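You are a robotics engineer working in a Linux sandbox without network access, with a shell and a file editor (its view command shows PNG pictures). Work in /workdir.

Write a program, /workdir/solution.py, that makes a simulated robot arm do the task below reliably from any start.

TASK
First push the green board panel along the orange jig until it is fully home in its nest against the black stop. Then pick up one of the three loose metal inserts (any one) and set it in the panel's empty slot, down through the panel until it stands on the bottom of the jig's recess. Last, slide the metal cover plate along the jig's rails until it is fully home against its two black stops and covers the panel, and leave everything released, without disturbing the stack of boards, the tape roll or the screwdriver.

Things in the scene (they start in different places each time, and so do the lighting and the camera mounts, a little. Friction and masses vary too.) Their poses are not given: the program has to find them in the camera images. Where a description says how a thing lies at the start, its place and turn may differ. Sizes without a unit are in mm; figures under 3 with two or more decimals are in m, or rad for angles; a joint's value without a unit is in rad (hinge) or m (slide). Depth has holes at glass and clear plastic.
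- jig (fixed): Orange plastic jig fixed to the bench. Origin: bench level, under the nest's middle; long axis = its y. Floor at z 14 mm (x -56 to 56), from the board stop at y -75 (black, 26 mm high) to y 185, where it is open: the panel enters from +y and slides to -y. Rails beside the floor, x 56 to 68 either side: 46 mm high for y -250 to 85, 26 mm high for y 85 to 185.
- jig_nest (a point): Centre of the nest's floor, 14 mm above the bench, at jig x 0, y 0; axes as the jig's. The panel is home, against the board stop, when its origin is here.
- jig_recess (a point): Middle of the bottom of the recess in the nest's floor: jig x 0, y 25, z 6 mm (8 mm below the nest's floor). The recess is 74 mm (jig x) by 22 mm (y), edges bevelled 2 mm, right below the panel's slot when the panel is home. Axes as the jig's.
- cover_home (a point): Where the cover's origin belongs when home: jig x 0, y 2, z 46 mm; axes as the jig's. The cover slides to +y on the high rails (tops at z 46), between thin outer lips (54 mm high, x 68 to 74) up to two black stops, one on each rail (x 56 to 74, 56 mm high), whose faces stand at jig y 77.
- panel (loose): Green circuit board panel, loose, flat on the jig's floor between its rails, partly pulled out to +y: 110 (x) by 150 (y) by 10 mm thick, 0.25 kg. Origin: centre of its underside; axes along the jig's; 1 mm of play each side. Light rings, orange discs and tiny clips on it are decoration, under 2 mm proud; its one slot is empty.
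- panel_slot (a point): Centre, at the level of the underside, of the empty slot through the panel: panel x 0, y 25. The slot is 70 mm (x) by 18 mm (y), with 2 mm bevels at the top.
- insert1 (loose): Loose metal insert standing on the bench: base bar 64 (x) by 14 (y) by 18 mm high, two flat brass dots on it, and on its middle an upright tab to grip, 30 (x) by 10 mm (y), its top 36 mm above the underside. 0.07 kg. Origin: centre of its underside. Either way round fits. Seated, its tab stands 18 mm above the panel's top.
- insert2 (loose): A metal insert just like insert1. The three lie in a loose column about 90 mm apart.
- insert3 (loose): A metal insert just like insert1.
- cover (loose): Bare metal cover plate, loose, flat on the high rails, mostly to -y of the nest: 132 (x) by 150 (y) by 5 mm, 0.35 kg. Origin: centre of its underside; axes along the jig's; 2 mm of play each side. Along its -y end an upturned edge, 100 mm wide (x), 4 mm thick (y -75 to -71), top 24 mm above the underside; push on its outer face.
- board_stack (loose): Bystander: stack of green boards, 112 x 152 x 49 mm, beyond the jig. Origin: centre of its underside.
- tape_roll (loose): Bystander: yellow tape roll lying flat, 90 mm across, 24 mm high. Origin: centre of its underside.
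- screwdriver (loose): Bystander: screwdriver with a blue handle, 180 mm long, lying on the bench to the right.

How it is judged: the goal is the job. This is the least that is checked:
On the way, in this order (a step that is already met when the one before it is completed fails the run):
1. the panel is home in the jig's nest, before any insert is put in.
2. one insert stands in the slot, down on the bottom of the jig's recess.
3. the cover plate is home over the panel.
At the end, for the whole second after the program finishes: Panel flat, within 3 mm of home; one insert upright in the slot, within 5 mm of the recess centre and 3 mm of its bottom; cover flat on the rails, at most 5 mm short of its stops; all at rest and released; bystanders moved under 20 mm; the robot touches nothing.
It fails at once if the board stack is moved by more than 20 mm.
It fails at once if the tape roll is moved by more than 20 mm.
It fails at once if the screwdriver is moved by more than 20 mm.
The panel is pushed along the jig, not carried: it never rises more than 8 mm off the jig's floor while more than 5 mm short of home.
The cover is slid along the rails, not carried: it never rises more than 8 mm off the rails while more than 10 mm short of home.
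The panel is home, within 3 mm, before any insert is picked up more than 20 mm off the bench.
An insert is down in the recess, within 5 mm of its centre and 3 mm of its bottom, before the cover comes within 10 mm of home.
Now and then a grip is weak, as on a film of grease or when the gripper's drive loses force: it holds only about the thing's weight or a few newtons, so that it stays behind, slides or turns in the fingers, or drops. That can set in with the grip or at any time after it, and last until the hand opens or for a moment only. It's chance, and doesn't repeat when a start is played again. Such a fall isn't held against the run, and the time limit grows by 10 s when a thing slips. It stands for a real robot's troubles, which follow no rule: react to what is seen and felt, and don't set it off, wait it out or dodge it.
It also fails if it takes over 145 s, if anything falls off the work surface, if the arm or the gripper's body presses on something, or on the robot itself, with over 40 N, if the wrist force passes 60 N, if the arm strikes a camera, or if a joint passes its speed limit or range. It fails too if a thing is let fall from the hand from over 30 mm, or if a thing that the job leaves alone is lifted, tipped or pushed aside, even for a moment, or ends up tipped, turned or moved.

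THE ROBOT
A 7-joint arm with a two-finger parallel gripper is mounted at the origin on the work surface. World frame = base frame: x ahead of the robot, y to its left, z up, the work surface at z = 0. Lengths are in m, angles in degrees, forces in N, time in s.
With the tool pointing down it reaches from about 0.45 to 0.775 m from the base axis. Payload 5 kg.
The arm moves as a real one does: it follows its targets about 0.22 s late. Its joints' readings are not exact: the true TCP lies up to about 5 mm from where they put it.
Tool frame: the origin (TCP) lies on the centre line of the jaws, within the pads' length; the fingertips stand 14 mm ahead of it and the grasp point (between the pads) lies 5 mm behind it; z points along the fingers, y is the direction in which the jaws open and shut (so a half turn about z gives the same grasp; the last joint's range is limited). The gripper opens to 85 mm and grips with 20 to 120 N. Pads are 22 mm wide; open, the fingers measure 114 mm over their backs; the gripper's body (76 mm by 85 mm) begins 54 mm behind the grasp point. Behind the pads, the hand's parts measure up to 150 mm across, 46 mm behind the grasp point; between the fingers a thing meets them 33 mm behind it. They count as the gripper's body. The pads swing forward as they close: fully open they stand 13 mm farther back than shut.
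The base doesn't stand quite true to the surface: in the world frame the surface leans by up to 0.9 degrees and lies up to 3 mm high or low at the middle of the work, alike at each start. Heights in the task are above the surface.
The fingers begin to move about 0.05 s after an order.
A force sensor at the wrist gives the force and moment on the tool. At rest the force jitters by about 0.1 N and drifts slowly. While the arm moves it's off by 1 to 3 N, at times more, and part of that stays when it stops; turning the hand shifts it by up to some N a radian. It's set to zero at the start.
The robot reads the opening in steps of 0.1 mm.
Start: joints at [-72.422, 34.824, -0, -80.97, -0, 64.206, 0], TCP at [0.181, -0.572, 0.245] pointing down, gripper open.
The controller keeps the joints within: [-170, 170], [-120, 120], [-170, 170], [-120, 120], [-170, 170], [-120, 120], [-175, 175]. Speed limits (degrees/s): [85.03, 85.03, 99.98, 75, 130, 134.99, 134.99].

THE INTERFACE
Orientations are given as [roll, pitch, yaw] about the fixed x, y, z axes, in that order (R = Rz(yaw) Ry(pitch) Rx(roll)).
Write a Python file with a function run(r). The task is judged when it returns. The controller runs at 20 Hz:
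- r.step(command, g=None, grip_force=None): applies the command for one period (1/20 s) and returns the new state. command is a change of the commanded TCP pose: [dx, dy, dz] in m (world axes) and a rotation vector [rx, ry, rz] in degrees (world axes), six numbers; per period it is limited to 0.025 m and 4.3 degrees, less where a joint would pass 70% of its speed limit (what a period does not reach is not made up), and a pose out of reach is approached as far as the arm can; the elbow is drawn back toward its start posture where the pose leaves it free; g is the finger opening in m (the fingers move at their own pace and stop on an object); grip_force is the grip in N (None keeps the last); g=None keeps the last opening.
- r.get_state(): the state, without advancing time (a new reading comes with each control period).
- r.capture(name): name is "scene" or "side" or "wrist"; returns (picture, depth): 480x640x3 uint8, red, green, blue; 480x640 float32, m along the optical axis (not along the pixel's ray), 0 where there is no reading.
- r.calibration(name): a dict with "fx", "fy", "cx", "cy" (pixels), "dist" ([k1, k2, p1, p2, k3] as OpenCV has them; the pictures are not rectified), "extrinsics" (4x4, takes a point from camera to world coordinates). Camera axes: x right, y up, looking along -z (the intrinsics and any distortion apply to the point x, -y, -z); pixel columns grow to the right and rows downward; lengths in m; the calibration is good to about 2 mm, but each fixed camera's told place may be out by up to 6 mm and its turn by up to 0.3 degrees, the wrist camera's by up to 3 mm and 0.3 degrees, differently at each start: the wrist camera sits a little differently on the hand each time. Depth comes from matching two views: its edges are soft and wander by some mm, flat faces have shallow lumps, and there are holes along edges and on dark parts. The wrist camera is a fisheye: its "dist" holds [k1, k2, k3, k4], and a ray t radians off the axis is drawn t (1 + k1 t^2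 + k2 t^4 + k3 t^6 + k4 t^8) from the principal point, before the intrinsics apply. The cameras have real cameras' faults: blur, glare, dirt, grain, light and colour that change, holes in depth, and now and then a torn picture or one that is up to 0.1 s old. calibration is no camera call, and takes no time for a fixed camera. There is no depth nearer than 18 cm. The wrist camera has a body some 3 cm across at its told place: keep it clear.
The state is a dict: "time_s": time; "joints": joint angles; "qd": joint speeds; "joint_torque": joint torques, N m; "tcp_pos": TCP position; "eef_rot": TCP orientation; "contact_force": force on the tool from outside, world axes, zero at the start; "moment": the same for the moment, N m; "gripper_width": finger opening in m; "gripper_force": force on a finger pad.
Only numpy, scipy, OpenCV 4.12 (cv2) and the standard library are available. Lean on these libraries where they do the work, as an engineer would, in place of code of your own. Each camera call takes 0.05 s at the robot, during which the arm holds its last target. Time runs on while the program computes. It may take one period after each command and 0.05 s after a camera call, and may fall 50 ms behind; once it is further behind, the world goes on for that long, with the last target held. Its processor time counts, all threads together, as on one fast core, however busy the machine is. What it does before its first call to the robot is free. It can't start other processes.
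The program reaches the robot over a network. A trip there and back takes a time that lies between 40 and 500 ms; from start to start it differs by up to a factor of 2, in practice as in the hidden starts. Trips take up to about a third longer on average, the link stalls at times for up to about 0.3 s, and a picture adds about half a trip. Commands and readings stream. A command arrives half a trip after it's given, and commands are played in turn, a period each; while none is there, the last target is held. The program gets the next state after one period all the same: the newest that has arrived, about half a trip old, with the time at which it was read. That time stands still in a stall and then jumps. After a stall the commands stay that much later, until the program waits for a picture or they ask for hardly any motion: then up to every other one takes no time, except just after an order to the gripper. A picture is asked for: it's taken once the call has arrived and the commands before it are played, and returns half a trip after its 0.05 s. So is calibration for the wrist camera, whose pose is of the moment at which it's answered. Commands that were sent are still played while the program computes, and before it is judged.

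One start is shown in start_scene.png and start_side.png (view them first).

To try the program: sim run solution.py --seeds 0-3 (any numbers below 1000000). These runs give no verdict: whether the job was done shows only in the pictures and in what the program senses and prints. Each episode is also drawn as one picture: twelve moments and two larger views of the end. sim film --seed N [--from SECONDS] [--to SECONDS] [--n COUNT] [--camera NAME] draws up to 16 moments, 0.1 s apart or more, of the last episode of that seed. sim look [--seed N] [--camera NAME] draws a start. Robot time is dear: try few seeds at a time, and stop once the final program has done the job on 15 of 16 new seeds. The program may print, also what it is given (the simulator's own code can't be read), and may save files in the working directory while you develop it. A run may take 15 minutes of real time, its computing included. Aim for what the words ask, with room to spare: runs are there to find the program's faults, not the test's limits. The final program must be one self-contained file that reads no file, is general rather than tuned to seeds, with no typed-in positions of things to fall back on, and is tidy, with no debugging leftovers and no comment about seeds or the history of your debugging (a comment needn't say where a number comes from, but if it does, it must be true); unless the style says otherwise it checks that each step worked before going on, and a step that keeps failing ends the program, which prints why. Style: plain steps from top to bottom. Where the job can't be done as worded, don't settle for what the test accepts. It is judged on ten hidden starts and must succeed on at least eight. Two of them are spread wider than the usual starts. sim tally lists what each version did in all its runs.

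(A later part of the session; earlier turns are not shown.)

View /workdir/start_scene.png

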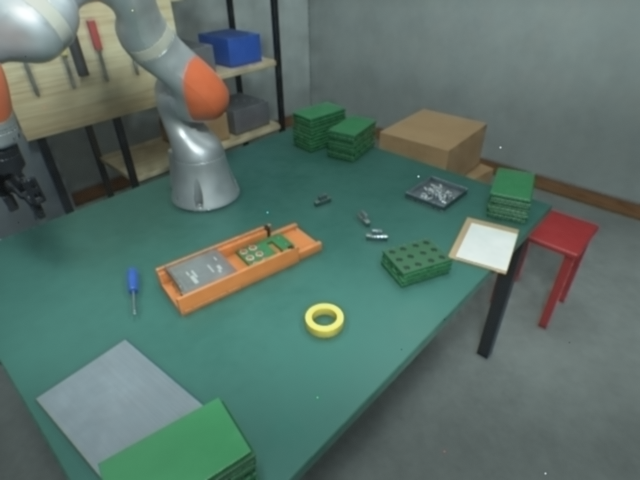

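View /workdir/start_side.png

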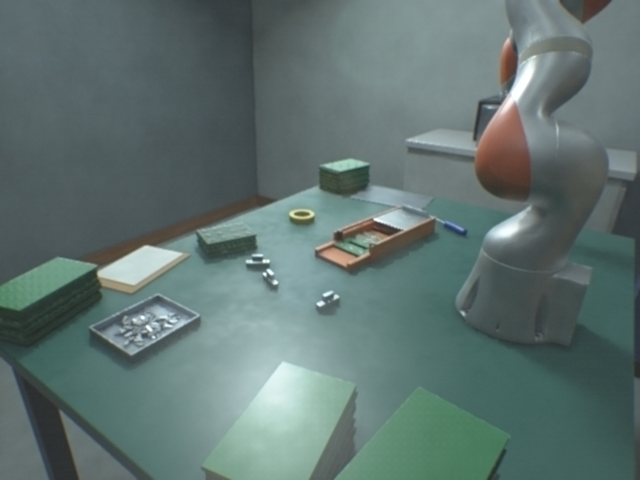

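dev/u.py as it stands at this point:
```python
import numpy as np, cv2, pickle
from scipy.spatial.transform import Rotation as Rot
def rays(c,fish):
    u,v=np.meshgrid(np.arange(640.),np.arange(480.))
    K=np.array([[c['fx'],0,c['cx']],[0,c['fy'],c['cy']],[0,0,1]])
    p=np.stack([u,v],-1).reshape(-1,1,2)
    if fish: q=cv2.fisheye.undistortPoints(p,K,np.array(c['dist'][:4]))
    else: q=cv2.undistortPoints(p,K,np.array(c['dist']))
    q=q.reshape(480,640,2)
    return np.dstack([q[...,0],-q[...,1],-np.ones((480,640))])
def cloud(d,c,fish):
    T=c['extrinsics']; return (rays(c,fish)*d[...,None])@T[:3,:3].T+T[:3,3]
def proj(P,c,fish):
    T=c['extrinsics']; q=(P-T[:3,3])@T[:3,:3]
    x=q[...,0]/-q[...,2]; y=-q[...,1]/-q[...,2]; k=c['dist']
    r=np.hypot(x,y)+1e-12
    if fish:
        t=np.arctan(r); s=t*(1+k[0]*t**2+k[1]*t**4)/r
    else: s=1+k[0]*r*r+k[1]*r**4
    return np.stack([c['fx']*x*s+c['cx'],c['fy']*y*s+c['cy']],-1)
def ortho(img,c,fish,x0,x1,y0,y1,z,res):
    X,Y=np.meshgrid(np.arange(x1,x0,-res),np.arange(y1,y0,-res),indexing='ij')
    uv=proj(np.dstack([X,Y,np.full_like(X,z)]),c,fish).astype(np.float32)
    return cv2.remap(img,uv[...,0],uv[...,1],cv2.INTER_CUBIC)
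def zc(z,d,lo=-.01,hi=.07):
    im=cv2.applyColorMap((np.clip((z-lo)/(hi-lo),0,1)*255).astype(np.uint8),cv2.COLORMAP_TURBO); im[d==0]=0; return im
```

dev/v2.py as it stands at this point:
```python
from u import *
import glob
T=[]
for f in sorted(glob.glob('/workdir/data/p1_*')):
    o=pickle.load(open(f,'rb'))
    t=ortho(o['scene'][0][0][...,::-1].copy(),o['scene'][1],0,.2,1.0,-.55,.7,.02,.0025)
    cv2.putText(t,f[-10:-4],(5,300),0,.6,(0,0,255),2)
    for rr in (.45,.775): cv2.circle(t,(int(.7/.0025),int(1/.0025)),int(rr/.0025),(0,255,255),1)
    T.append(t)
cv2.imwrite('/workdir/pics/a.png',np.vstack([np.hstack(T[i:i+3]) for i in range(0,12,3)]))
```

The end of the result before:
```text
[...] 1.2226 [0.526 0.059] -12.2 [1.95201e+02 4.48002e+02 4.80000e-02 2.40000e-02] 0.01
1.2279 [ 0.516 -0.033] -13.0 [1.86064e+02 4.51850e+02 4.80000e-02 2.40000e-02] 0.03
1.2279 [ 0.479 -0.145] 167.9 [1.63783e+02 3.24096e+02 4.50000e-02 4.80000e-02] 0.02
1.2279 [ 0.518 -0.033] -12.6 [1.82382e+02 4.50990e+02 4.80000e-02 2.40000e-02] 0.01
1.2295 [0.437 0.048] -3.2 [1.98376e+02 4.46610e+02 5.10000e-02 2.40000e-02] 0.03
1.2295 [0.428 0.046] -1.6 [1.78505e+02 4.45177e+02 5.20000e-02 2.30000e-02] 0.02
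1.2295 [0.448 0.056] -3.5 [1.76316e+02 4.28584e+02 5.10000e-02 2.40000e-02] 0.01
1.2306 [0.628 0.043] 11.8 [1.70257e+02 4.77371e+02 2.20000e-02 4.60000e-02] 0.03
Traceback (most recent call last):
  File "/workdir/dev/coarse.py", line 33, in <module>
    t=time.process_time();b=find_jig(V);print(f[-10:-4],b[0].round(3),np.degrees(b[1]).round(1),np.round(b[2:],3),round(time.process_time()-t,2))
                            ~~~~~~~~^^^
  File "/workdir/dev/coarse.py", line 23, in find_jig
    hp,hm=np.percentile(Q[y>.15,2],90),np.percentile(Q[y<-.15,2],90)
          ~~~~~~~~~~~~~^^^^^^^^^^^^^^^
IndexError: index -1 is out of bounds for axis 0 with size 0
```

```bash
cd /workdir/dev; cat > coarse.py <<'E'
from u import *
import time
def bench_plane(P):
    P=P[np.abs(P[:,2])<.025]
    A=np.c_[P[:,:2],np.ones(len(P))]; keep=np.ones(len(P),bool)
    for tol in (.01,.006,.004,.003):
        k=np.linalg.lstsq(A[keep],P[keep,2],rcond=None)[0]; keep=np.abs(A@k-P[:,2])<tol
    return k
def find_jig(views):
    cell=.008; lo=np.array([-.1,-.8]); n=(150,200)
    G=np.zeros(n+(3,),np.float32)
    for P in views:
        k=bench_plane(P); h=P[:,2]-P[:,:2]@k[:2]-k[2]
        ij=((P[:,:2]-lo)/cell).astype(int); ok=(h>-.01)&(h<.065)
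        G[ij[ok,0],ij[ok,1],np.digitize(h[ok],[.007,.036])]=1
    g=np.arange(-36,37)*cell;X,Y=np.meshgrid(g,g,indexing='ij');L=[]
    for yaw in np.radians(np.arange(-180,180,5)):
        x=np.abs(X*np.cos(yaw)+Y*np.sin(yaw));y=-X*np.sin(yaw)+Y*np.cos(yaw)
        ins=(x<.074)&(y>-.25)&(y<.185); ring=(x<.1)&(y>-.275)&(y<.21)&~ins
        high=ins&(((x>.056)&(y<.085))|((y<-.07)&(y>-.19)))
        low=ins&~high&(y>-.02)
        T=np.dstack([ring*.5-ins,low*1.,high*1.-low-ring*.5]).astype(np.float32)
        S=cv2.matchTemplate(G,T,cv2.TM_CCORR);i=np.unravel_index(S.argmax(),S.shape)
        L.append((S[i],yaw,lo+(np.array(i)+36.5)*cell))
    return max(L,key=lambda a:a[0]),max(a[0] for a in L if abs(a[1])>1.)
if __name__=='__main__':
  import glob
  for f in sorted(glob.glob('/workdir/data/p1_*')):
    o=pickle.load(open(f,'rb'));Ps=[]
    for n in o:
        (im,d),c,s=o[n];P=cloud(d,c,0);m=(d>0)&(P[...,0]>.2)&(P[...,0]<.95)&(abs(P[...,1])<.6);Ps.append(P[m])
    for V in (Ps,Ps[:1]):
      t=time.process_time();b,o2=find_jig(V);print(f[-10:-4],b[0],o2,np.degrees(b[1]).round(1),np.round(b[2],3),round(time.process_time()-t,2))
E
python3 coarse.py
```

```text
1.2220 751.0 272.0 -5.0 [0.552 0.092] 1.46
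1.2220 804.0 393.5 -5.0 [0.544 0.1  ] 1.43
1.2226 742.5 214.5 -15.0 [0.504 0.06 ] 1.44
1.2226 810.0 278.5 -10.0 [0.496 0.068] 1.43
1.2279 826.0 259.5 -15.0 [ 0.512 -0.02 ] 1.43
1.2279 802.5 263.5 -10.0 [ 0.504 -0.02 ] 1.42
1.2295 868.0 170.0 -5.0 [0.44  0.052] 1.44
1.2295 791.5 123.0 -5.0 [0.44  0.052] 1.46
1.2306 876.0 271.0 10.0 [0.624 0.036] 1.45
1.2306 837.0 329.0 10.0 [0.624 0.036] 1.46
1.2310 855.5 175.0 -10.0 [ 0.544 -0.132] 1.46
1.2310 819.0 209.0 -10.0 [ 0.536 -0.124] 1.44
1.2342 828.5 281.0 -5.0 [ 0.632 -0.076] 1.45
1.2342 826.5 373.5 -5.0 [ 0.632 -0.068] 1.45
1.2354 762.5 210.0 5.0 [ 0.632 -0.092] 1.44
1.2354 825.5 352.0 10.0 [ 0.624 -0.084] 1.42
1.2440 770.5 228.5 -10.0 [0.616 0.036] 1.44
1.2440 803.0 381.0 -10.0 [0.608 0.044] 1.44
1.2464 819.5 184.0 5.0 [ 0.544 -0.004] 1.45
1.2464 794.0 181.5 0.0 [ 0.536 -0.004] 1.44
1.2472 719.0 196.5 -10.0 [0.552 0.036] 1.44
1.2472 801.5 324.5 -10.0 [0.544 0.044] 1.45
1.2611 852.5 244.5 5.0 [0.584 0.116] 1.45
1.2611 802.0 276.5 10.0 [0.584 0.124] 1.43
```

```bash
cd /workdir/dev; cat > probe2_body.py <<'E'
import pickle
def pose(s): return np.array(s['tcp_pos']),Rot.from_euler('xyz',s['eef_rot'],degrees=True)
def down(yaw): return Rot.from_euler('xyz',[np.pi,0,yaw])
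LOG=[]
class Arm:
    def __init__(s,r): s.r=r; s.p,s.R=pose(r.get_state())
    def step(s,p,R,**k):
        st=s.r.step(list(p-s.p)+list((R*s.R.inv()).as_rotvec(degrees=True)),**k); s.p,s.R=p,R; LOG.append((p,R.as_quat(),st)); return st
    def move(s,p,R,v=.2,w=60):
        p0,R0=s.p,s.R;p=np.array(p);rv=(R*R0.inv()).as_rotvec()
        n=int(max(np.linalg.norm(p-p0)/v,np.degrees(np.linalg.norm(rv))/w)*20*1.5)+4
        for i in range(1,n+1):
            u=i/n;u=u*u*(3-2*u); s.step(p0+u*(p-p0),Rot.from_rotvec(rv*u)*R0)
        for i in range(20): st=s.step(p,R)
        q,Q=pose(st);print('err',((q-p)*1000).round(2),(Q*R.inv()).as_rotvec(degrees=True).round(2),st['joints'].round(1),st['contact_force'].round(1),st['time_s'])
def run(r):
    V=[]
    for n in ['scene','side']:
        c=r.calibration(n);im,d=r.capture(n);P=cloud(d,c,0);V.append(P[(d>0)&(P[...,0]>.2)&(P[...,0]<.95)&(abs(P[...,1])<.6)])
    (sc,yaw,c),_=find_jig(V);a=Arm(r);out=[]
    def snap():
        out.append((r.capture('wrist'),r.calibration('wrist'),r.get_state()))
    ey=np.array([-np.sin(yaw),np.cos(yaw)]);s=c+ey*.025
    a.move([.5,-.3,.245],down(-.6),v=.3)
    a.move([*s,.15],down(yaw-np.pi/2),v=.25);snap()
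    a.move([*s,.15],down(yaw));snap();snap()
    a.move([*s,.15],down(yaw+np.pi/2));snap()
    a.move([*s,.22],down(yaw+np.pi/2));snap()
    a.move([.46,.28,.2],down(.5));snap()
    a.move([.46,.28,.11],down(.5));snap()
    pickle.dump((out,LOG,yaw,c),open('/workdir/data/p2_%.4f.pkl'%r.calibration('scene')['extrinsics'][0,3],'wb'))
E
(cat u.py; sed -n '2,/^if __name__/p' coarse.py | head -n -1; cat probe2_body.py) > probe2.py; cd ..; sim run dev/probe2.py --seeds 0-1
```

```text
seed 0: ran (31.36 s, 0.92 s of it while the program computed)
  peaks (forces smoothed over 0.04 s; joint_speed as a share of its limit): {'wrist_N': 1.59, 'joint_speed': 0.5}
  printed:
    err [-0.06 -0.06 -0.  ] [-0.   -0.   -0.01] [-36.5  33.    8.1 -84.4  -5.   62.9   7. ] [-1.1 -0.2  0. ] 5.2917
    err [-0.   -0.07  0.02] [0.   0.   0.02] [   4.3   33.2   -5.1 -100.6    3.9   46.4  102.4] [ 0.4 -0.4  0.1] 8.3917
    err [-0.01 -0.   -0.01] [-0.    0.   -0.02] [  -8.1   33.6   11.3 -100.6   -8.6   46.7   22.3] [-0.9 -0.1 -0.1] 12.975
    err [-0.01  0.   -0.02] [-0.    0.   -0.02] [ -11.9   34.1   16.4 -100.6  -12.5   47.1  -64.6] [-1.1 -2.2  0.1] 18.5917
    err [ 0.  -0.  -0.1] [-0. -0.  0.] [ -7.1  27.3  10.  -97.9  -5.5  55.3 -70.1] [-1.3 -1.7  0.2] 21.4167
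    err [ 0.06 -0.27  0.02] [0.   0.   0.05] [ 31.5  30.8  -0.3 -95.3   0.2  54.    2.4] [-1.4 -1.2  0.3] 25.8333
    err [-0.   -0.    0.11] [-0.  0. -0.] [ 31.4  39.   -0.2 -97.7   0.1  43.3   2.6] [-1.2 -0.9 -0.2] 28.7333
seed 1: ran (29.82 s, 0.97 s of it while the program computed)
  peaks (forces smoothed over 0.04 s; joint_speed as a share of its limit): {'wrist_N': 0.93, 'joint_speed': 0.45}
  printed:
    err [-0.03 -0.02 -0.01] [ 0.  0. -0.] [-36.3  33.    7.9 -84.4  -4.8  62.9   6.8] [0.5 0.5 0.3] 5.125
    err [-0.01 -0.02  0.01] [ 0. -0.  0.] [  6.8  44.2  -2.  -80.2   1.6  55.6  84.5] [-0.2  0.   0.1] 8.6167
    err [-0.01  0.   -0.01] [-0.    0.   -0.01] [ -1.3  44.6  10.9 -80.2  -9.3  56.    1.7] [0.2 1.4 0.4] 12.9
    err [-0.02  0.01 -0.02] [-0.    0.   -0.01] [ -3.5  45.   14.5 -80.2 -12.3  56.3 -86.3] [-0.8  1.6  0. ] 18.0333
    err [ 0.01  0.   -0.05] [-0. -0.  0.] [  0.6  39.4   8.  -77.6  -5.7  63.4 -90.7] [-0.7  1.2 -0.2] 20.6583
    err [ 0.01 -0.02 -0.  ] [-0.    0.    0.01] [ 35.3  30.9  -5.4 -95.2   3.4  54.    0. ] [0.4 1.4 0. ] 24.775
    err [-0.    0.    0.04] [-0.  0.  0.] [ 33.1  39.   -2.4 -97.7   2.2  43.3   1. ] [ 0.1  1.4 -0.2] 27.4917
seed 0 drawn, picture: /workdir/pics/film_16_0.png
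seed 1 drawn, picture: /workdir/pics/film_16_1.png
2 run
```

```bash
cd /workdir/dev; cat > v3.py <<'E'
from u import *
import glob
for j,f in enumerate(sorted(glob.glob('/workdir/data/p2_*'))):
    out,LOG,yaw,c=pickle.load(open(f,'rb')); rows=[]
    for i in (0,1,3,5,6):
        (im,d),c,s=out[i]; P=cloud(d,c,1)
        rows.append(np.hstack([im[...,::-1],zc(P[...,2],d)])[:340])
    cv2.imwrite('/workdir/pics/a%d.png'%j,np.vstack(rows))
    print([ (round(l[2]['time_s'],2),round((l[0][1]+.572)*1000,1),round((l[2]['tcp_pos'][1]+.572)*1000,1)) for l in LOG[:64:3]])
E
python3 v3.py
```

View /workdir/pics/a0.png

View /workdir/pics/a1.png

```text
[(2.09, np.float64(0.4), np.float64(0.0)), (2.21, np.float64(6.1), np.float64(0.0)), (2.39, np.float64(17.7), np.float64(0.0)), (2.55, np.float64(34.4), np.float64(0.1)), (2.69, np.float64(55.0), np.float64(1.0)), (2.83, np.float64(78.7), np.float64(5.6)), (2.98, np.float64(104.5), np.float64(15.5)), (3.13, np.float64(131.5), np.float64(29.2)), (3.27, np.float64(158.6), np.float64(45.3)), (3.43, np.float64(184.9), np.float64(69.7)), (3.59, np.float64(209.4), np.float64(95.7)), (3.73, np.float64(231.2), np.float64(120.5)), (3.9, np.float64(249.3), np.float64(150.3)), (4.05, np.float64(262.7), np.float64(176.6)), (4.17, np.float64(270.4), np.float64(196.1)), (4.35, np.float64(272.0), np.float64(223.9)), (4.48, np.float64(272.0), np.float64(241.0)), (4.64, np.float64(272.0), np.float64(256.9)), (4.79, np.float64(272.0), np.float64(266.6)), (4.94, np.float64(272.0), np.float64(270.6)), (5.1, np.float64(272.0), np.float64(271.7)), (5.23, np.float64(272.0), np.float64(271.9))]
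[(1.93, np.float64(0.4), np.float64(0.0)), (2.08, np.float64(6.1), np.float64(0.0)), (2.23, np.float64(17.7), np.float64(0.0)), (2.38, np.float64(34.4), np.float64(0.3)), (2.53, np.float64(55.0), np.float64(3.8)), (2.67, np.float64(78.7), np.float64(11.6)), (2.83, np.float64(104.5), np.float64(25.0)), (2.98, np.float64(131.5), np.float64(42.2)), (3.12, np.float64(158.6), np.float64(63.3)), (3.27, np.float64(184.9), np.float64(87.3)), (3.42, np.float64(209.4), np.float64(113.1)), (3.58, np.float64(231.2), np.float64(139.8)), (3.72, np.float64(249.3), np.float64(164.2)), (3.88, np.float64(262.7), np.float64(192.2)), (4.03, np.float64(270.4), np.float64(214.3)), (4.17, np.float64(272.0), np.float64(233.9)), (4.32, np.float64(272.0), np.float64(250.9)), (4.47, np.float64(272.0), np.float64(263.5)), (4.62, np.float64(272.0), np.float64(269.5)), (4.78, np.float64(272.0), np.float64(271.4)), (4.93, np.float64(272.0), np.float64(271.9)), (5.08, np.float64(272.0), np.float64(272.0))]
```

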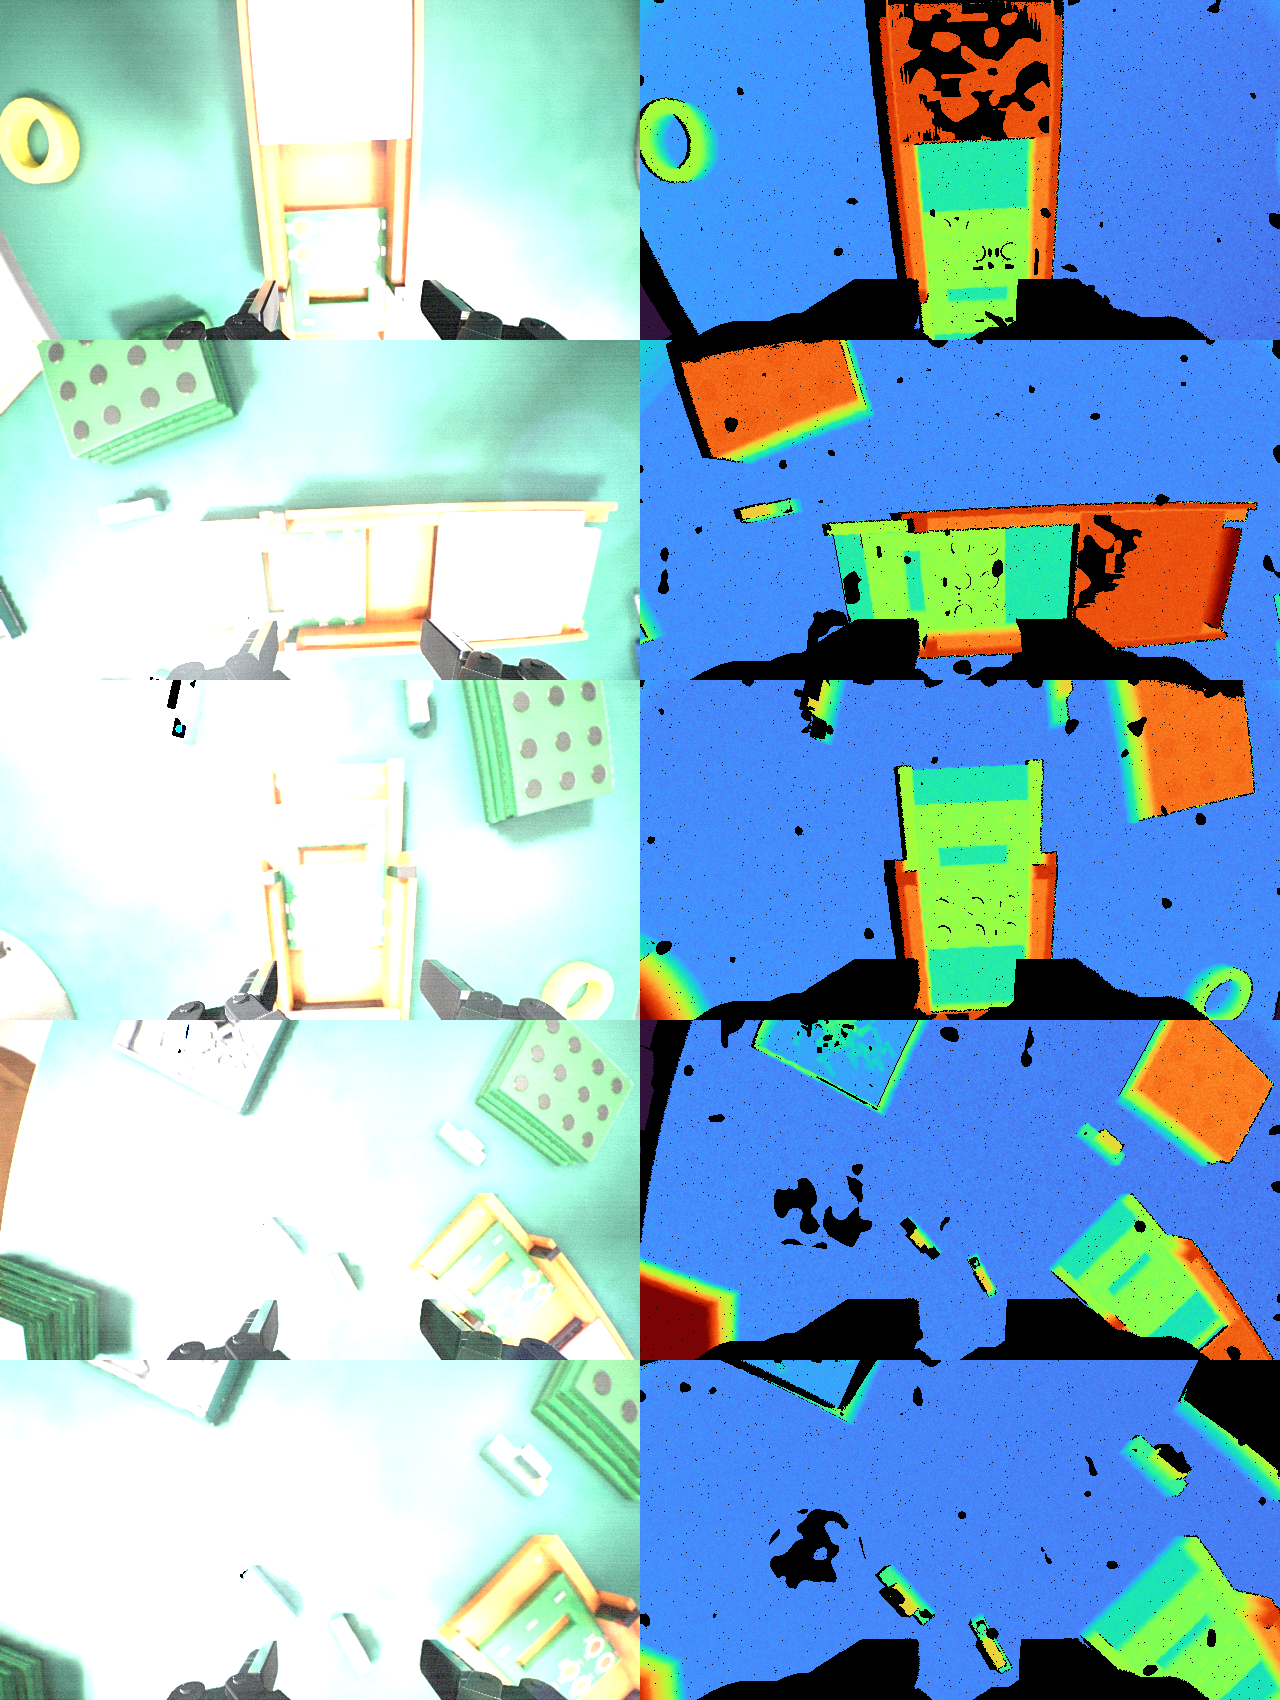

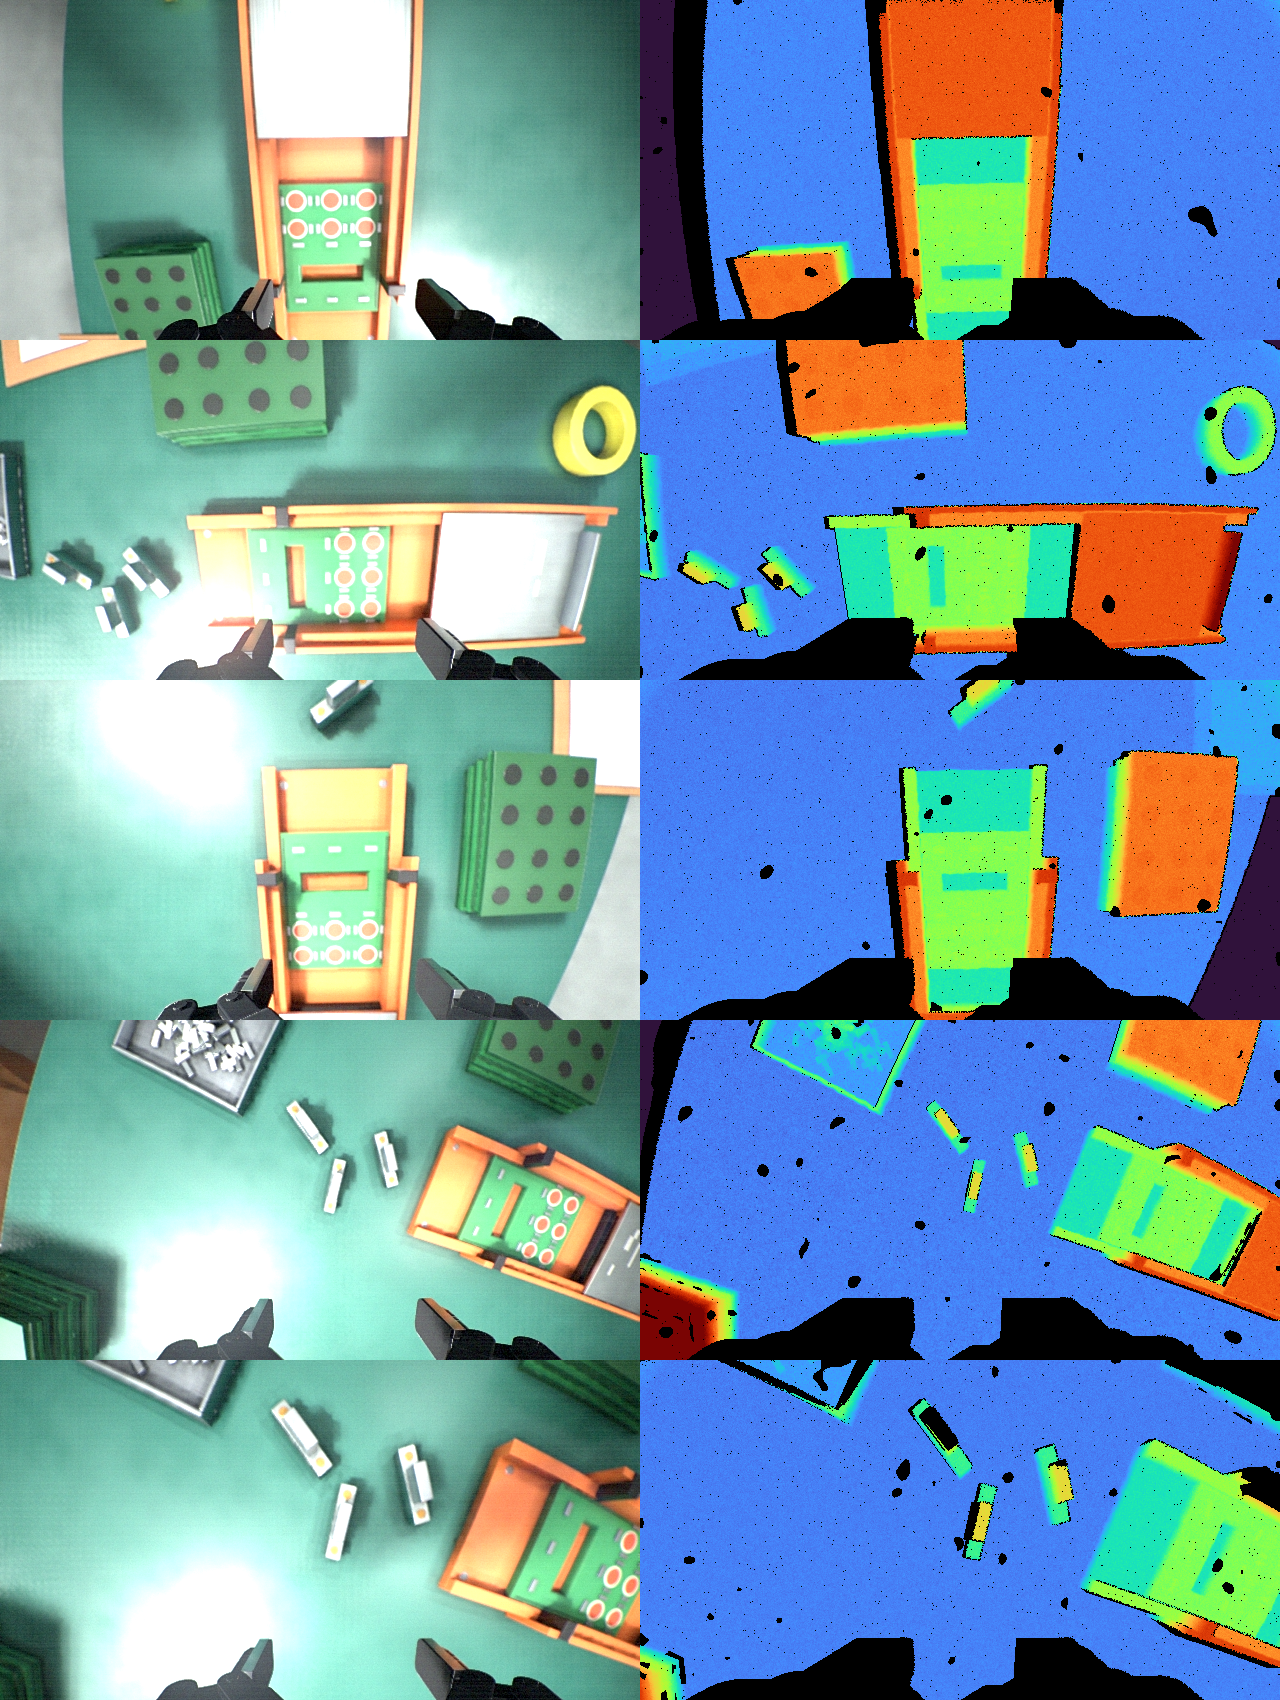

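```bash
cd /workdir/dev; cat > fit.py <<'E'
from u import *
from scipy.optimize import least_squares
import time,glob
def boxes(rows):
    B=np.array(rows,float).reshape(-1,3,2)/1000; return B.mean(2),(B[...,1]-B[...,0])/2
def sdf(P,B):
    q=np.abs(P[:,None]-B[0])-B[1]
    return (np.linalg.norm(np.maximum(q,0),axis=2)+np.minimum(q.max(2),0)).min(1)
JIG=boxes([(-68,68,-250,185,-50,14),(56,68,-250,185,-50,26),(56,74,-250,85,-50,46),(68,74,-250,85,-50,54),(56,74,77,85,0,56),(-60,60,-85,-75,0,26)])
PANEL=boxes([(-57,57,-75,16,0,24),(-57,57,34,75,0,24),(35,57,-75,75,0,24)])
COVER=boxes([(-66,66,-75,75,46,51),(-50,50,-75,-71,46,70)])
def model(Q,py,cy):
    Q=np.c_[np.abs(Q[:,0]),Q[:,1:]]
    return np.minimum.reduce([Q[:,2],sdf(Q,JIG),sdf(Q-[0,py,0],PANEL),sdf(Q-[0,cy,0],COVER)])
def loc(P,x): return Rot.from_rotvec(x[3:6]).inv().apply(P-x[:3])
def fit(P,x):
    for sc,n in ((.006,2000),(.002,3000),(.001,8000)):
        Q=loc(P,x);m=(np.abs(Q[:,0])<.085)&(Q[:,1]>-.26)&(Q[:,1]<.195)&(Q[:,2]<.08)
        S=P[m][::max(1,m.sum()//n)]
        x=least_squares(lambda x:model(loc(S,x),x[6],x[7]),x,loss='cauchy',f_scale=sc,x_scale=[1,1,1,10,10,10,1,1],max_nfev=20).x
    return x
if __name__=='__main__':
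  np.set_printoptions(precision=2,suppress=True,linewidth=150)
  for j,f in enumerate(sorted(glob.glob('/workdir/data/p2_*'))):
    out,LOG,yaw,c=pickle.load(open(f,'rb'));ims=[]
    for i in range(5):
        (im,d),cal,s=out[i];P=cloud(d,cal,1)[d>0];t=time.time()
        x=fit(P,np.r_[c,0,0,0,yaw,.05,-.14]);print(x[[0,1,2,6,7]]*1000,Rot.from_rotvec(x[3:6]).as_euler('xyz',degrees=True),time.time()-t)
        Q=loc(P,x);m=(np.abs(Q[:,0])<.09)&(Q[:,1]>-.27)&(Q[:,1]<.2);Q=Q[m];Q=Q[np.argsort(Q[:,2])]
        I=np.zeros((360,940,3),np.uint8);J=I.copy();ij=((Q[:,:2]+[.09,.27])*2000).astype(int)
        for A,col in ((I,zc(Q[:,2:],np.ones((len(Q),1)))),(J,zc(model(Q,x[6],x[7])[:,None],np.ones((len(Q),1)),-.004,.004))):
          for a in (0,1):
            for b in (0,1): A[np.minimum(ij[:,0]+a,359),np.minimum(ij[:,1]+b,939)]=col[:,0]
        if i in(0,1,3): ims.append(np.hstack([I,J]))
    cv2.imwrite('/workdir/pics/a%d.png'%j,np.vstack(ims))
E
python3 fit.py
```

View /workdir/pics/a1.png

```text
[ 512.16  -19.42    4.26   69.02 -147.71] [ -0.09  -0.32 -12.25] 0.3775317668914795
[ 509.6   -26.62    4.36   74.31 -138.38] [  0.08  -0.05 -12.21] 0.5111637115478516
[ 509.61  -26.68    4.33   74.12 -138.41] [  0.06  -0.08 -12.18] 0.3901488780975342
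[ 511.64  -29.16    4.57   75.12 -132.92] [ -0.21   0.07 -12.24] 0.5708582401275635
[ 511.57  -29.55    4.5    75.54 -135.71] [ -0.22   0.07 -12.22] 0.5170764923095703
[ 626.8    43.7     3.34   35.09 -149.54] [-0.07 -0.09 11.26] 0.4550445079803467
[ 625.87   29.67    5.19   49.47 -140.32] [-1.12  0.1  10.62] 0.6044011116027832
[ 626.75   29.06    3.55   49.82 -138.56] [-0.12  0.   11.28] 0.5505914688110352
[ 627.12   25.04    3.68   50.45 -136.53] [-0.23 -0.08 11.24] 0.4735739231109619
[ 627.35   24.65    3.55   50.63 -137.72] [-0.26 -0.04 11.26] 0.5169501304626465
```

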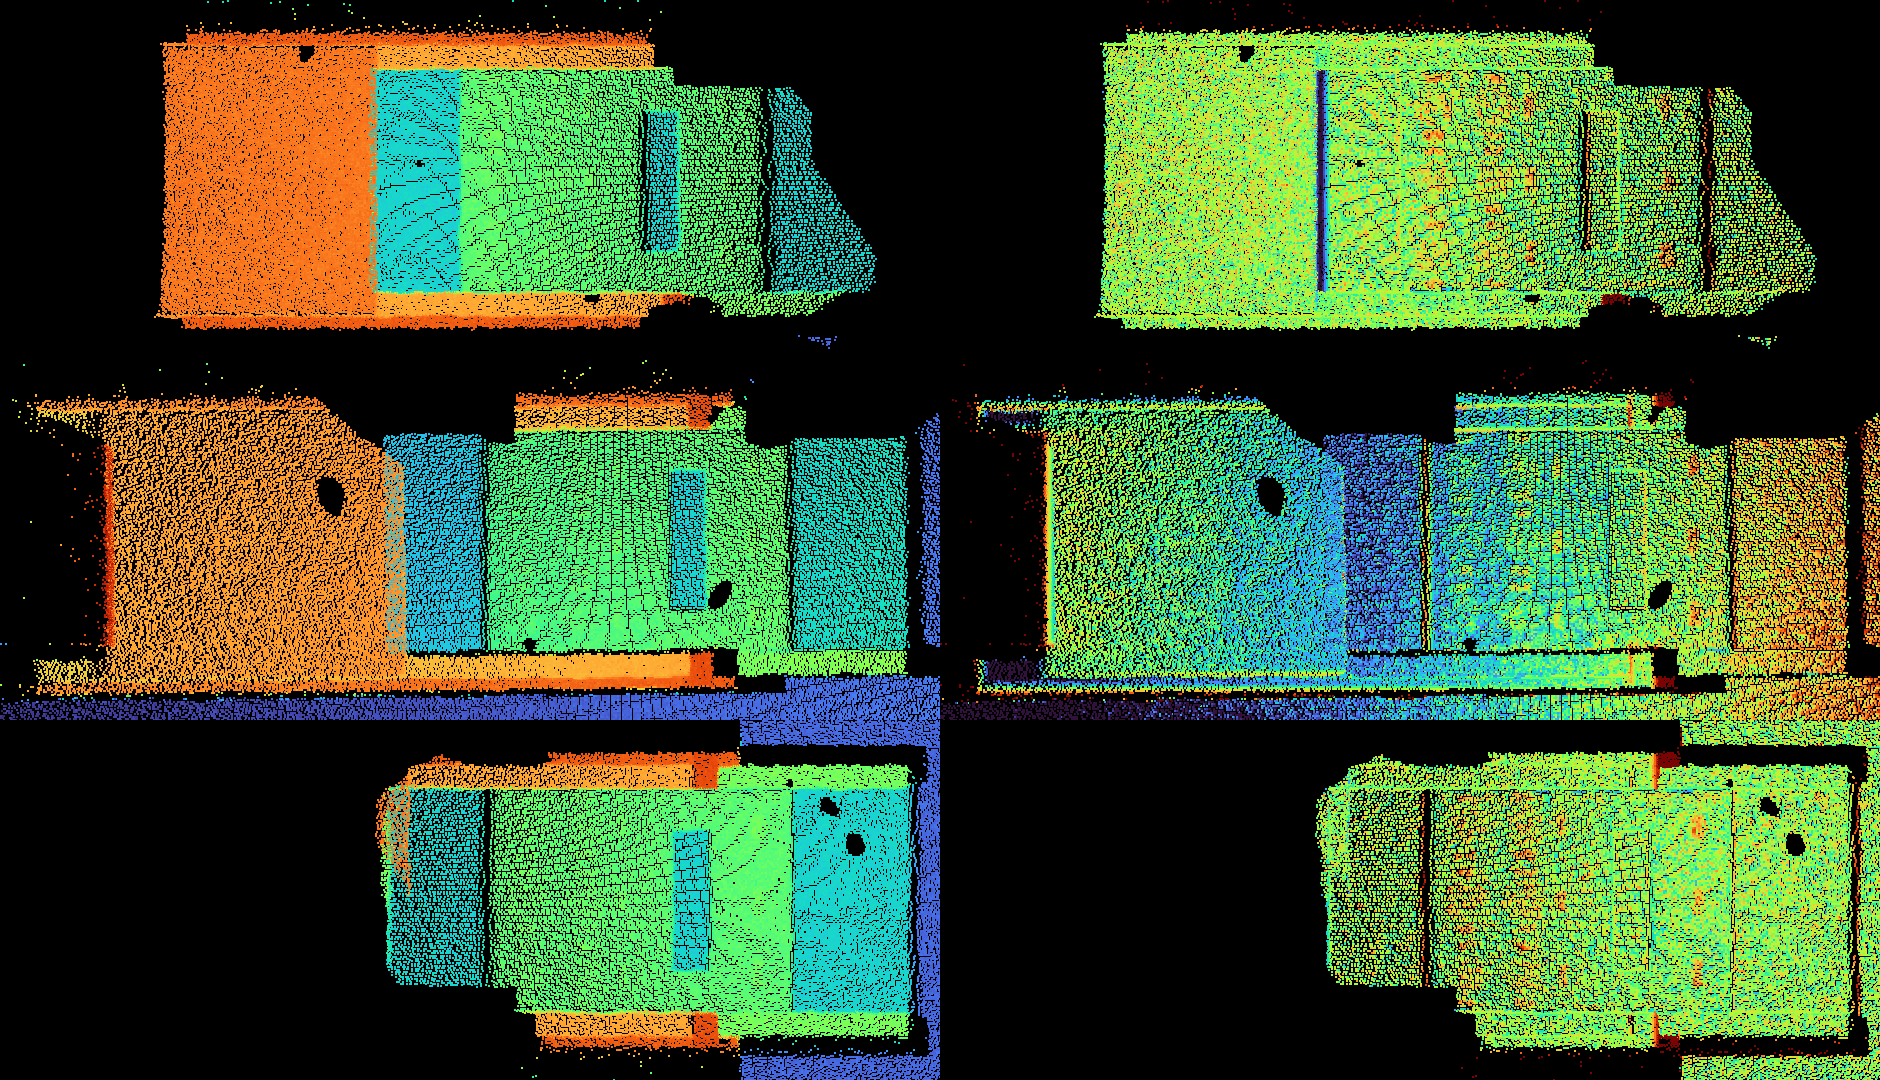

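```bash
cd /workdir/dev; (cat u.py; sed -n '2,/^if __name__/p' coarse.py | head -n -1; cat <<'E'
def run(r):
    c=r.calibration('scene');im,d=r.capture('scene');P=cloud(d,c,0)
    (sc,yaw,p),o=find_jig([P[(d>0)&(P[...,0]>.2)&(P[...,0]<.95)&(abs(P[...,1])<.6)]])
    print(sc,o,round(np.degrees(yaw)),p.round(3))
    pickle.dump((im,d,c),open('/workdir/data/p3_%.5f.pkl'%c['extrinsics'][0,3],'wb'))
E
) > probe3.py; cd ..; sim run dev/probe3.py --seeds 100-123 | grep -v -e peaks -e printed -e drawn| paste - -
cd dev; cat > v2.py <<'E'
from u import *
import glob
T=[]
for f in sorted(glob.glob('/workdir/data/p3_*')):
    im,d,c=pickle.load(open(f,'rb'))
    t=ortho(im[...,::-1].copy(),c,0,.25,.95,-.5,.65,.02,.003)
    for rr in (.41,.775): cv2.circle(t,(int(.65/.003),int(.95/.003)),int(rr/.003),(0,255,255),1)
    T.append(t)
cv2.imwrite('/workdir/pics/a.png',np.vstack([np.hstack(T[i:i+4]) for i in range(0,24,4)]))
E
python3 v2.py
```

View /workdir/pics/a.png

```text
seed 100: ran (3.23 s, 1.26 s of it while the program computed)	    808.5 385.5 -10 [0.568 0.076]
seed 101: ran (3.1 s, 1.3 s of it while the program computed)	    822.0 181.5 5 [ 0.472 -0.036]
seed 102: ran (2.75 s, 0.69 s of it while the program computed)	    816.0 185.5 -5 [ 0.424 -0.124]
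seed 103: ran (3.01 s, 0.93 s of it while the program computed)	    837.0 205.0 10 [0.52 0.06]
seed 104: ran (2.38 s, 0.53 s of it while the program computed)	    809.5 280.0 -10 [ 0.536 -0.06 ]
seed 105: ran (3.17 s, 1.27 s of it while the program computed)	    838.5 353.5 0 [0.56 0.1 ]
seed 106: ran (2.49 s, 0.61 s of it while the program computed)	    826.0 358.0 0 [ 0.616 -0.004]
seed 107: ran (3.25 s, 1.11 s of it while the program computed)	    819.0 110.0 5 [ 0.496 -0.036]
seed 108: ran (2.7 s, 0.6 s of it while the program computed)	    835.0 192.0 -5 [ 0.592 -0.116]
seed 109: ran (2.86 s, 0.92 s of it while the program computed)	    820.5 305.0 -5 [ 0.616 -0.06 ]
seed 110: ran (2.85 s, 0.82 s of it while the program computed)	    823.5 377.0 0 [0.68  0.076]
seed 111: ran (3.16 s, 1.1 s of it while the program computed)	    817.5 208.0 5 [ 0.568 -0.076]
seed 112: ran (3.0 s, 1.02 s of it while the program computed)	    809.5 391.0 -10 [0.616 0.116]
seed 113: ran (2.38 s, 0.6 s of it while the program computed)	    795.5 224.0 5 [ 0.504 -0.028]
seed 114: ran (2.98 s, 0.89 s of it while the program computed)	    849.0 215.5 5 [ 0.528 -0.14 ]
seed 115: ran (3.15 s, 1.08 s of it while the program computed)	    828.0 254.0 10 [ 0.568 -0.116]
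seed 116: ran (2.4 s, 0.44 s of it while the program computed)	    811.5 199.5 10 [ 0.512 -0.068]
seed 117: ran (2.36 s, 0.5 s of it while the program computed)	    794.5 354.5 -5 [ 0.64  -0.004]
seed 118: ran (2.33 s, 0.57 s of it while the program computed)	    786.0 114.5 -5 [0.456 0.1  ]
seed 119: ran (2.4 s, 0.56 s of it while the program computed)	    798.5 194.0 -10 [ 0.496 -0.06 ]
seed 120: ran (2.93 s, 1.01 s of it while the program computed)	    843.0 259.0 5 [ 0.6   -0.044]
seed 121: ran (2.28 s, 0.47 s of it while the program computed)	    806.5 263.0 0 [0.544 0.044]
seed 122: ran (2.37 s, 0.57 s of it while the program computed)	    817.0 369.5 -5 [ 0.672 -0.092]
seed 123: ran (2.41 s, 0.47 s of it while the program computed)	    830.0 271.0 -10 [ 0.568 -0.124]
24 run
```

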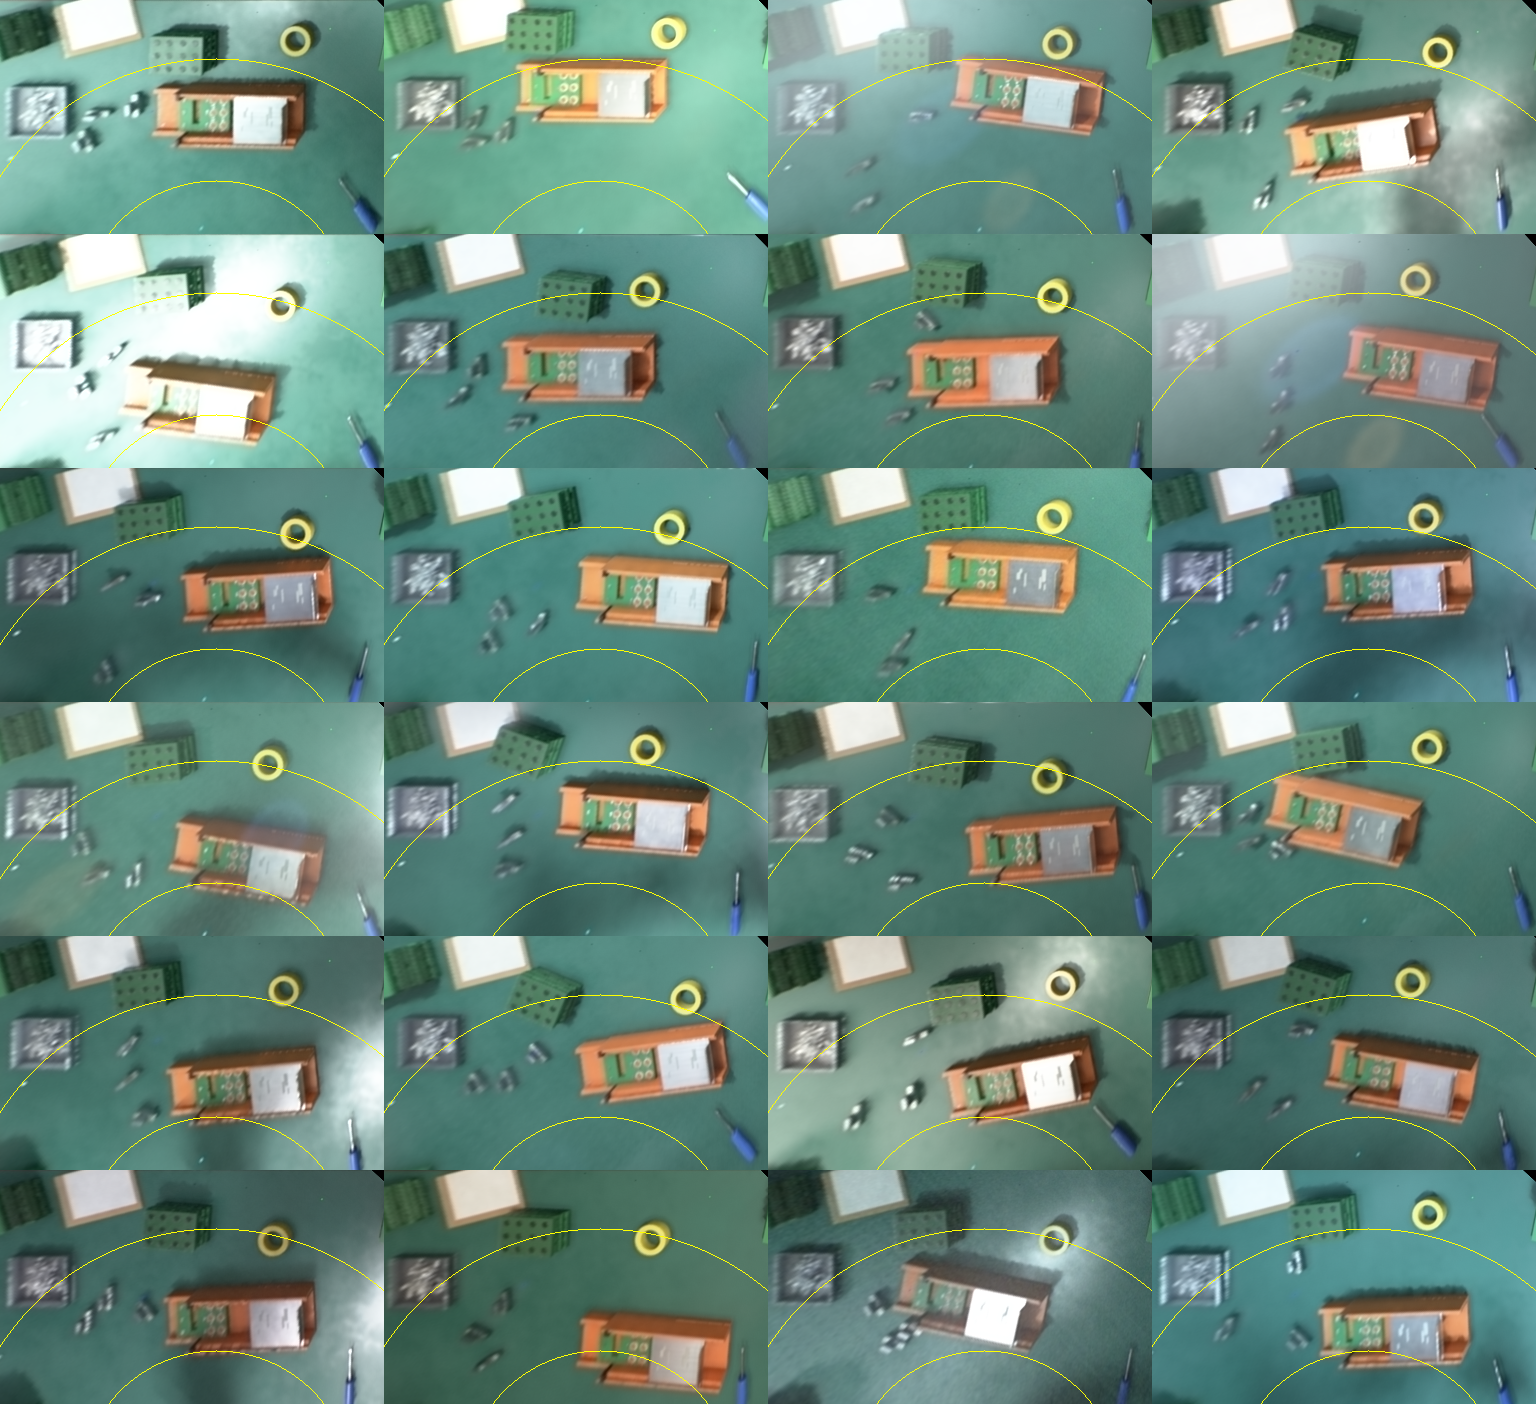

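```bash
cd /workdir/dev; cat > fit2.py <<'E'
from u import *
from scipy.optimize import minimize
from scipy.special import expit
import time,glob
MM=1e-3
def plane(P,tols):
    A=np.c_[P[:,:2],np.ones(len(P))]; k=np.array([0,0,np.median(P[np.abs(P[:,2])<.02,2])])
    for tol in tols:
        keep=np.abs(A@k-P[:,2])<tol; k=np.linalg.lstsq(A[keep],P[keep,2],rcond=None)[0]
    return k
class View:
    def __init__(s,d,cal):
        P=cloud(d,cal,1)[d>0];eye=cal['extrinsics'][:3,3]
        P=P[np.hypot(*(P[:,:2]-eye[:2]).T)<.35]
        k=plane(P[::7],(.01,.004,.002,.002));n=np.r_[-k[:2],1];n/=np.linalg.norm(n);s.n=n
        s.ground=k@np.r_[eye[:2],1];s.eye=eye-[0,0,s.ground]
        s.P=Rot.align_vectors([[0,0,1]],[n])[0].apply(P-eye)+s.eye
def rot(a): return np.array([[np.cos(a),-np.sin(a)],[np.sin(a),np.cos(a)]])
def sd(q,rects):
    R=np.array(rects).reshape(-1,2,2)*MM;x=np.abs(q[:,0]);y=q[:,1]
    out=None
    for (x0,x1),(y0,y1) in R:
        d=np.maximum(np.maximum(x0-x,x-x1),np.maximum(y0-y,y-y1));out=d if out is None else np.minimum(out,d)
    return out
JIG=[(11.5,16.5,14,[(-68,68,-250,185)]),(43.5,48.5,46,[(56,74,-250,85)]),(53,58,55,[(68,74,-250,85),(56,74,77,89)])]
PANEL=[(21,27,24,[(-68,68,-75,15),(-68,68,35,75),(36,68,-75,75)])]
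COVER=[(48.5,53,51,[(-66,66,-75,75)])]
INSERT=[(5,40,18,[(-32,32,-7,7)]),(23,40,36,[(-15,15,-5,5)])]
def evidence(v,shape,pose,band,xmax=1):
    E=[];z=v.P[:,2]
    for lo,hi,top,rects in shape:
        hit=v.P[(z>lo*MM)&(z<hi*MM),:2];B=v.P[z<max(lo,top-2.5)*MM]
        free=v.eye[:2]+(B[:,:2]-v.eye[:2])*((v.eye[2]-top*MM)/(v.eye[2]-B[:,2]))[:,None]
        xy=np.vstack([hit,free]);sg=np.r_[np.ones(len(hit)),-np.ones(len(free))]
        q=(xy-pose[:2])@rot(pose[2]);m=(np.abs(sd(q,rects))<band)&(np.abs(q[:,0])<xmax)
        E.append((xy[m],sg[m],rects))
    return E
def cost(E,pose,soft):
    return sum(expit(sg*sd((xy-pose[:2])@rot(pose[2]),rects)/soft).sum() for xy,sg,rects in E)
def fit(v,shape,pose,free=(0,1,2),softs=(.003,.0005),xmax=1):
    pose=np.array(pose);free=list(free)
    for soft in softs:
        E=evidence(v,shape,pose,8*soft,xmax)
        if soft>.001:E=[(a[::4],b[::4],c) for a,b,c in E]
        def at(u):
            w=np.zeros(3);w[free]=u*soft;return np.r_[pose[:2]+rot(pose[2])@w[:2],pose[2]+w[2]/.08]
        u=minimize(lambda u:cost(E,at(u),soft),np.zeros(len(free)),method='Nelder-Mead',options=dict(initial_simplex=np.vstack([np.zeros(len(free)),2*np.eye(len(free))]),xatol=.05,fatol=1e9)).x
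        pose=at(u)
    return pose
def shift(p,y): return np.r_[p[:2]+rot(p[2])@[0,y],p[2]]
def scan(v,shape,jig,ys):
    E=evidence(v,shape,jig,1,.05);E=[(a[::4],b[::4],c) for a,b,c in E]
    y=min(ys,key=lambda y:cost(E,shift(jig,y),.002))
    return fit(v,shape,shift(jig,y),(1,),(.0005,),.05)
if __name__=='__main__':
  np.set_printoptions(precision=2,suppress=True,linewidth=150)
  for j,f in enumerate(sorted(glob.glob('/workdir/data/p2_*'))):
    out,LOG,yaw,c=pickle.load(open(f,'rb'));ims=[]
    for i in range(7):
        (im,d),cal,s=out[i];v=View(d,cal);t=time.time()
        j=fit(v,JIG,np.r_[c,yaw],softs=(.004,.002,.0005));t=time.time()-t
        p=scan(v,PANEL,j,np.arange(-.01,.13,.003));cv=scan(v,COVER,j,np.arange(-.2,.01,.003))
        p2=fit(v,PANEL,p,softs=(.0005,),xmax=.05)
        print(np.degrees(v.n[:2]),round(v.ground*1e3,2),j*[1e3,1e3,57.3],p[:2]*1e3,p2*[1e3,1e3,57.3],((p-j)[:2]@rot(j[2])*1e3)[1].round(2),((cv-j)[:2]@rot(j[2])*1e3)[1].round(2),round(t,2))
E
python3 fit2.py
```

```text
[-0.29  0.17] 4.3 [509.47 -25.68 -12.25] [525.47  48.01] [525.88  47.91 -11.96] 75.41 -140.16 0.26
[-0.07 -0.05] 4.38 [509.48 -27.85 -12.24] [525.36  45.34] [525.61  45.27 -11.91] 74.89 -139.92 0.24
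[-0.09 -0.05] 4.35 [509.37 -27.8  -12.24] [525.26  45.45] [525.64  45.34 -11.89] 74.95 -139.95 0.27
[0.1  0.19] 4.11 [511.85 -28.57 -12.27] [527.94  45.41] [527.95  45.4  -12.19] 75.7 -139.55 0.22
[0.12 0.22] 4.01 [511.87 -28.34 -12.3 ] [528.02  45.73] [527.85  45.78 -12.43] 75.81 -139.98 0.17
[ 0.14 -0.08] 3.36 [511.33 -26.95 -12.12] [527.24  47.15] [526.65  47.27 -12.62] 75.8 -200.0 0.24
[ 0.14 -0.12] 3.32 [510.3  -26.71 -12.28] [526.46  47.54] [526.34  47.56 -12.22] 75.98 -200.0 0.25
[-0.08  0.05] 3.35 [629.85  27.73  11.29] [619.88  77.67] [620.34  77.76  11.4 ] 50.92 -139.94 0.25
[-0.    0.11] 3.39 [627.21  28.94  11.18] [617.47  78.2 ] [617.4  78.2  10.9] 50.22 -139.89 0.25
[0.   0.11] 3.37 [627.15  29.01  11.23] [617.37  78.27] [617.45  78.31  10.68] 50.22 -139.92 0.25
[-0.1   0.21] 3.18 [626.49  25.63  11.27] [616.52  75.65] [616.5   75.64  11.28] 51.0 -139.3 0.22
[-0.09  0.23] 3.02 [626.56  25.35  11.17] [616.58  75.86] [616.87  75.9   11.82] 51.48 -139.3 0.17
[0.06 0.08] 2.66 [626.77  29.94  11.31] [616.71  80.24] [616.66  80.22  11.52] 51.3 -200.0 0.19
[0.08 0.05] 2.72 [626.45  29.99  11.21] [616.43  80.53] [616.17  80.49  11.4 ] 51.52 -200.0 0.23
```

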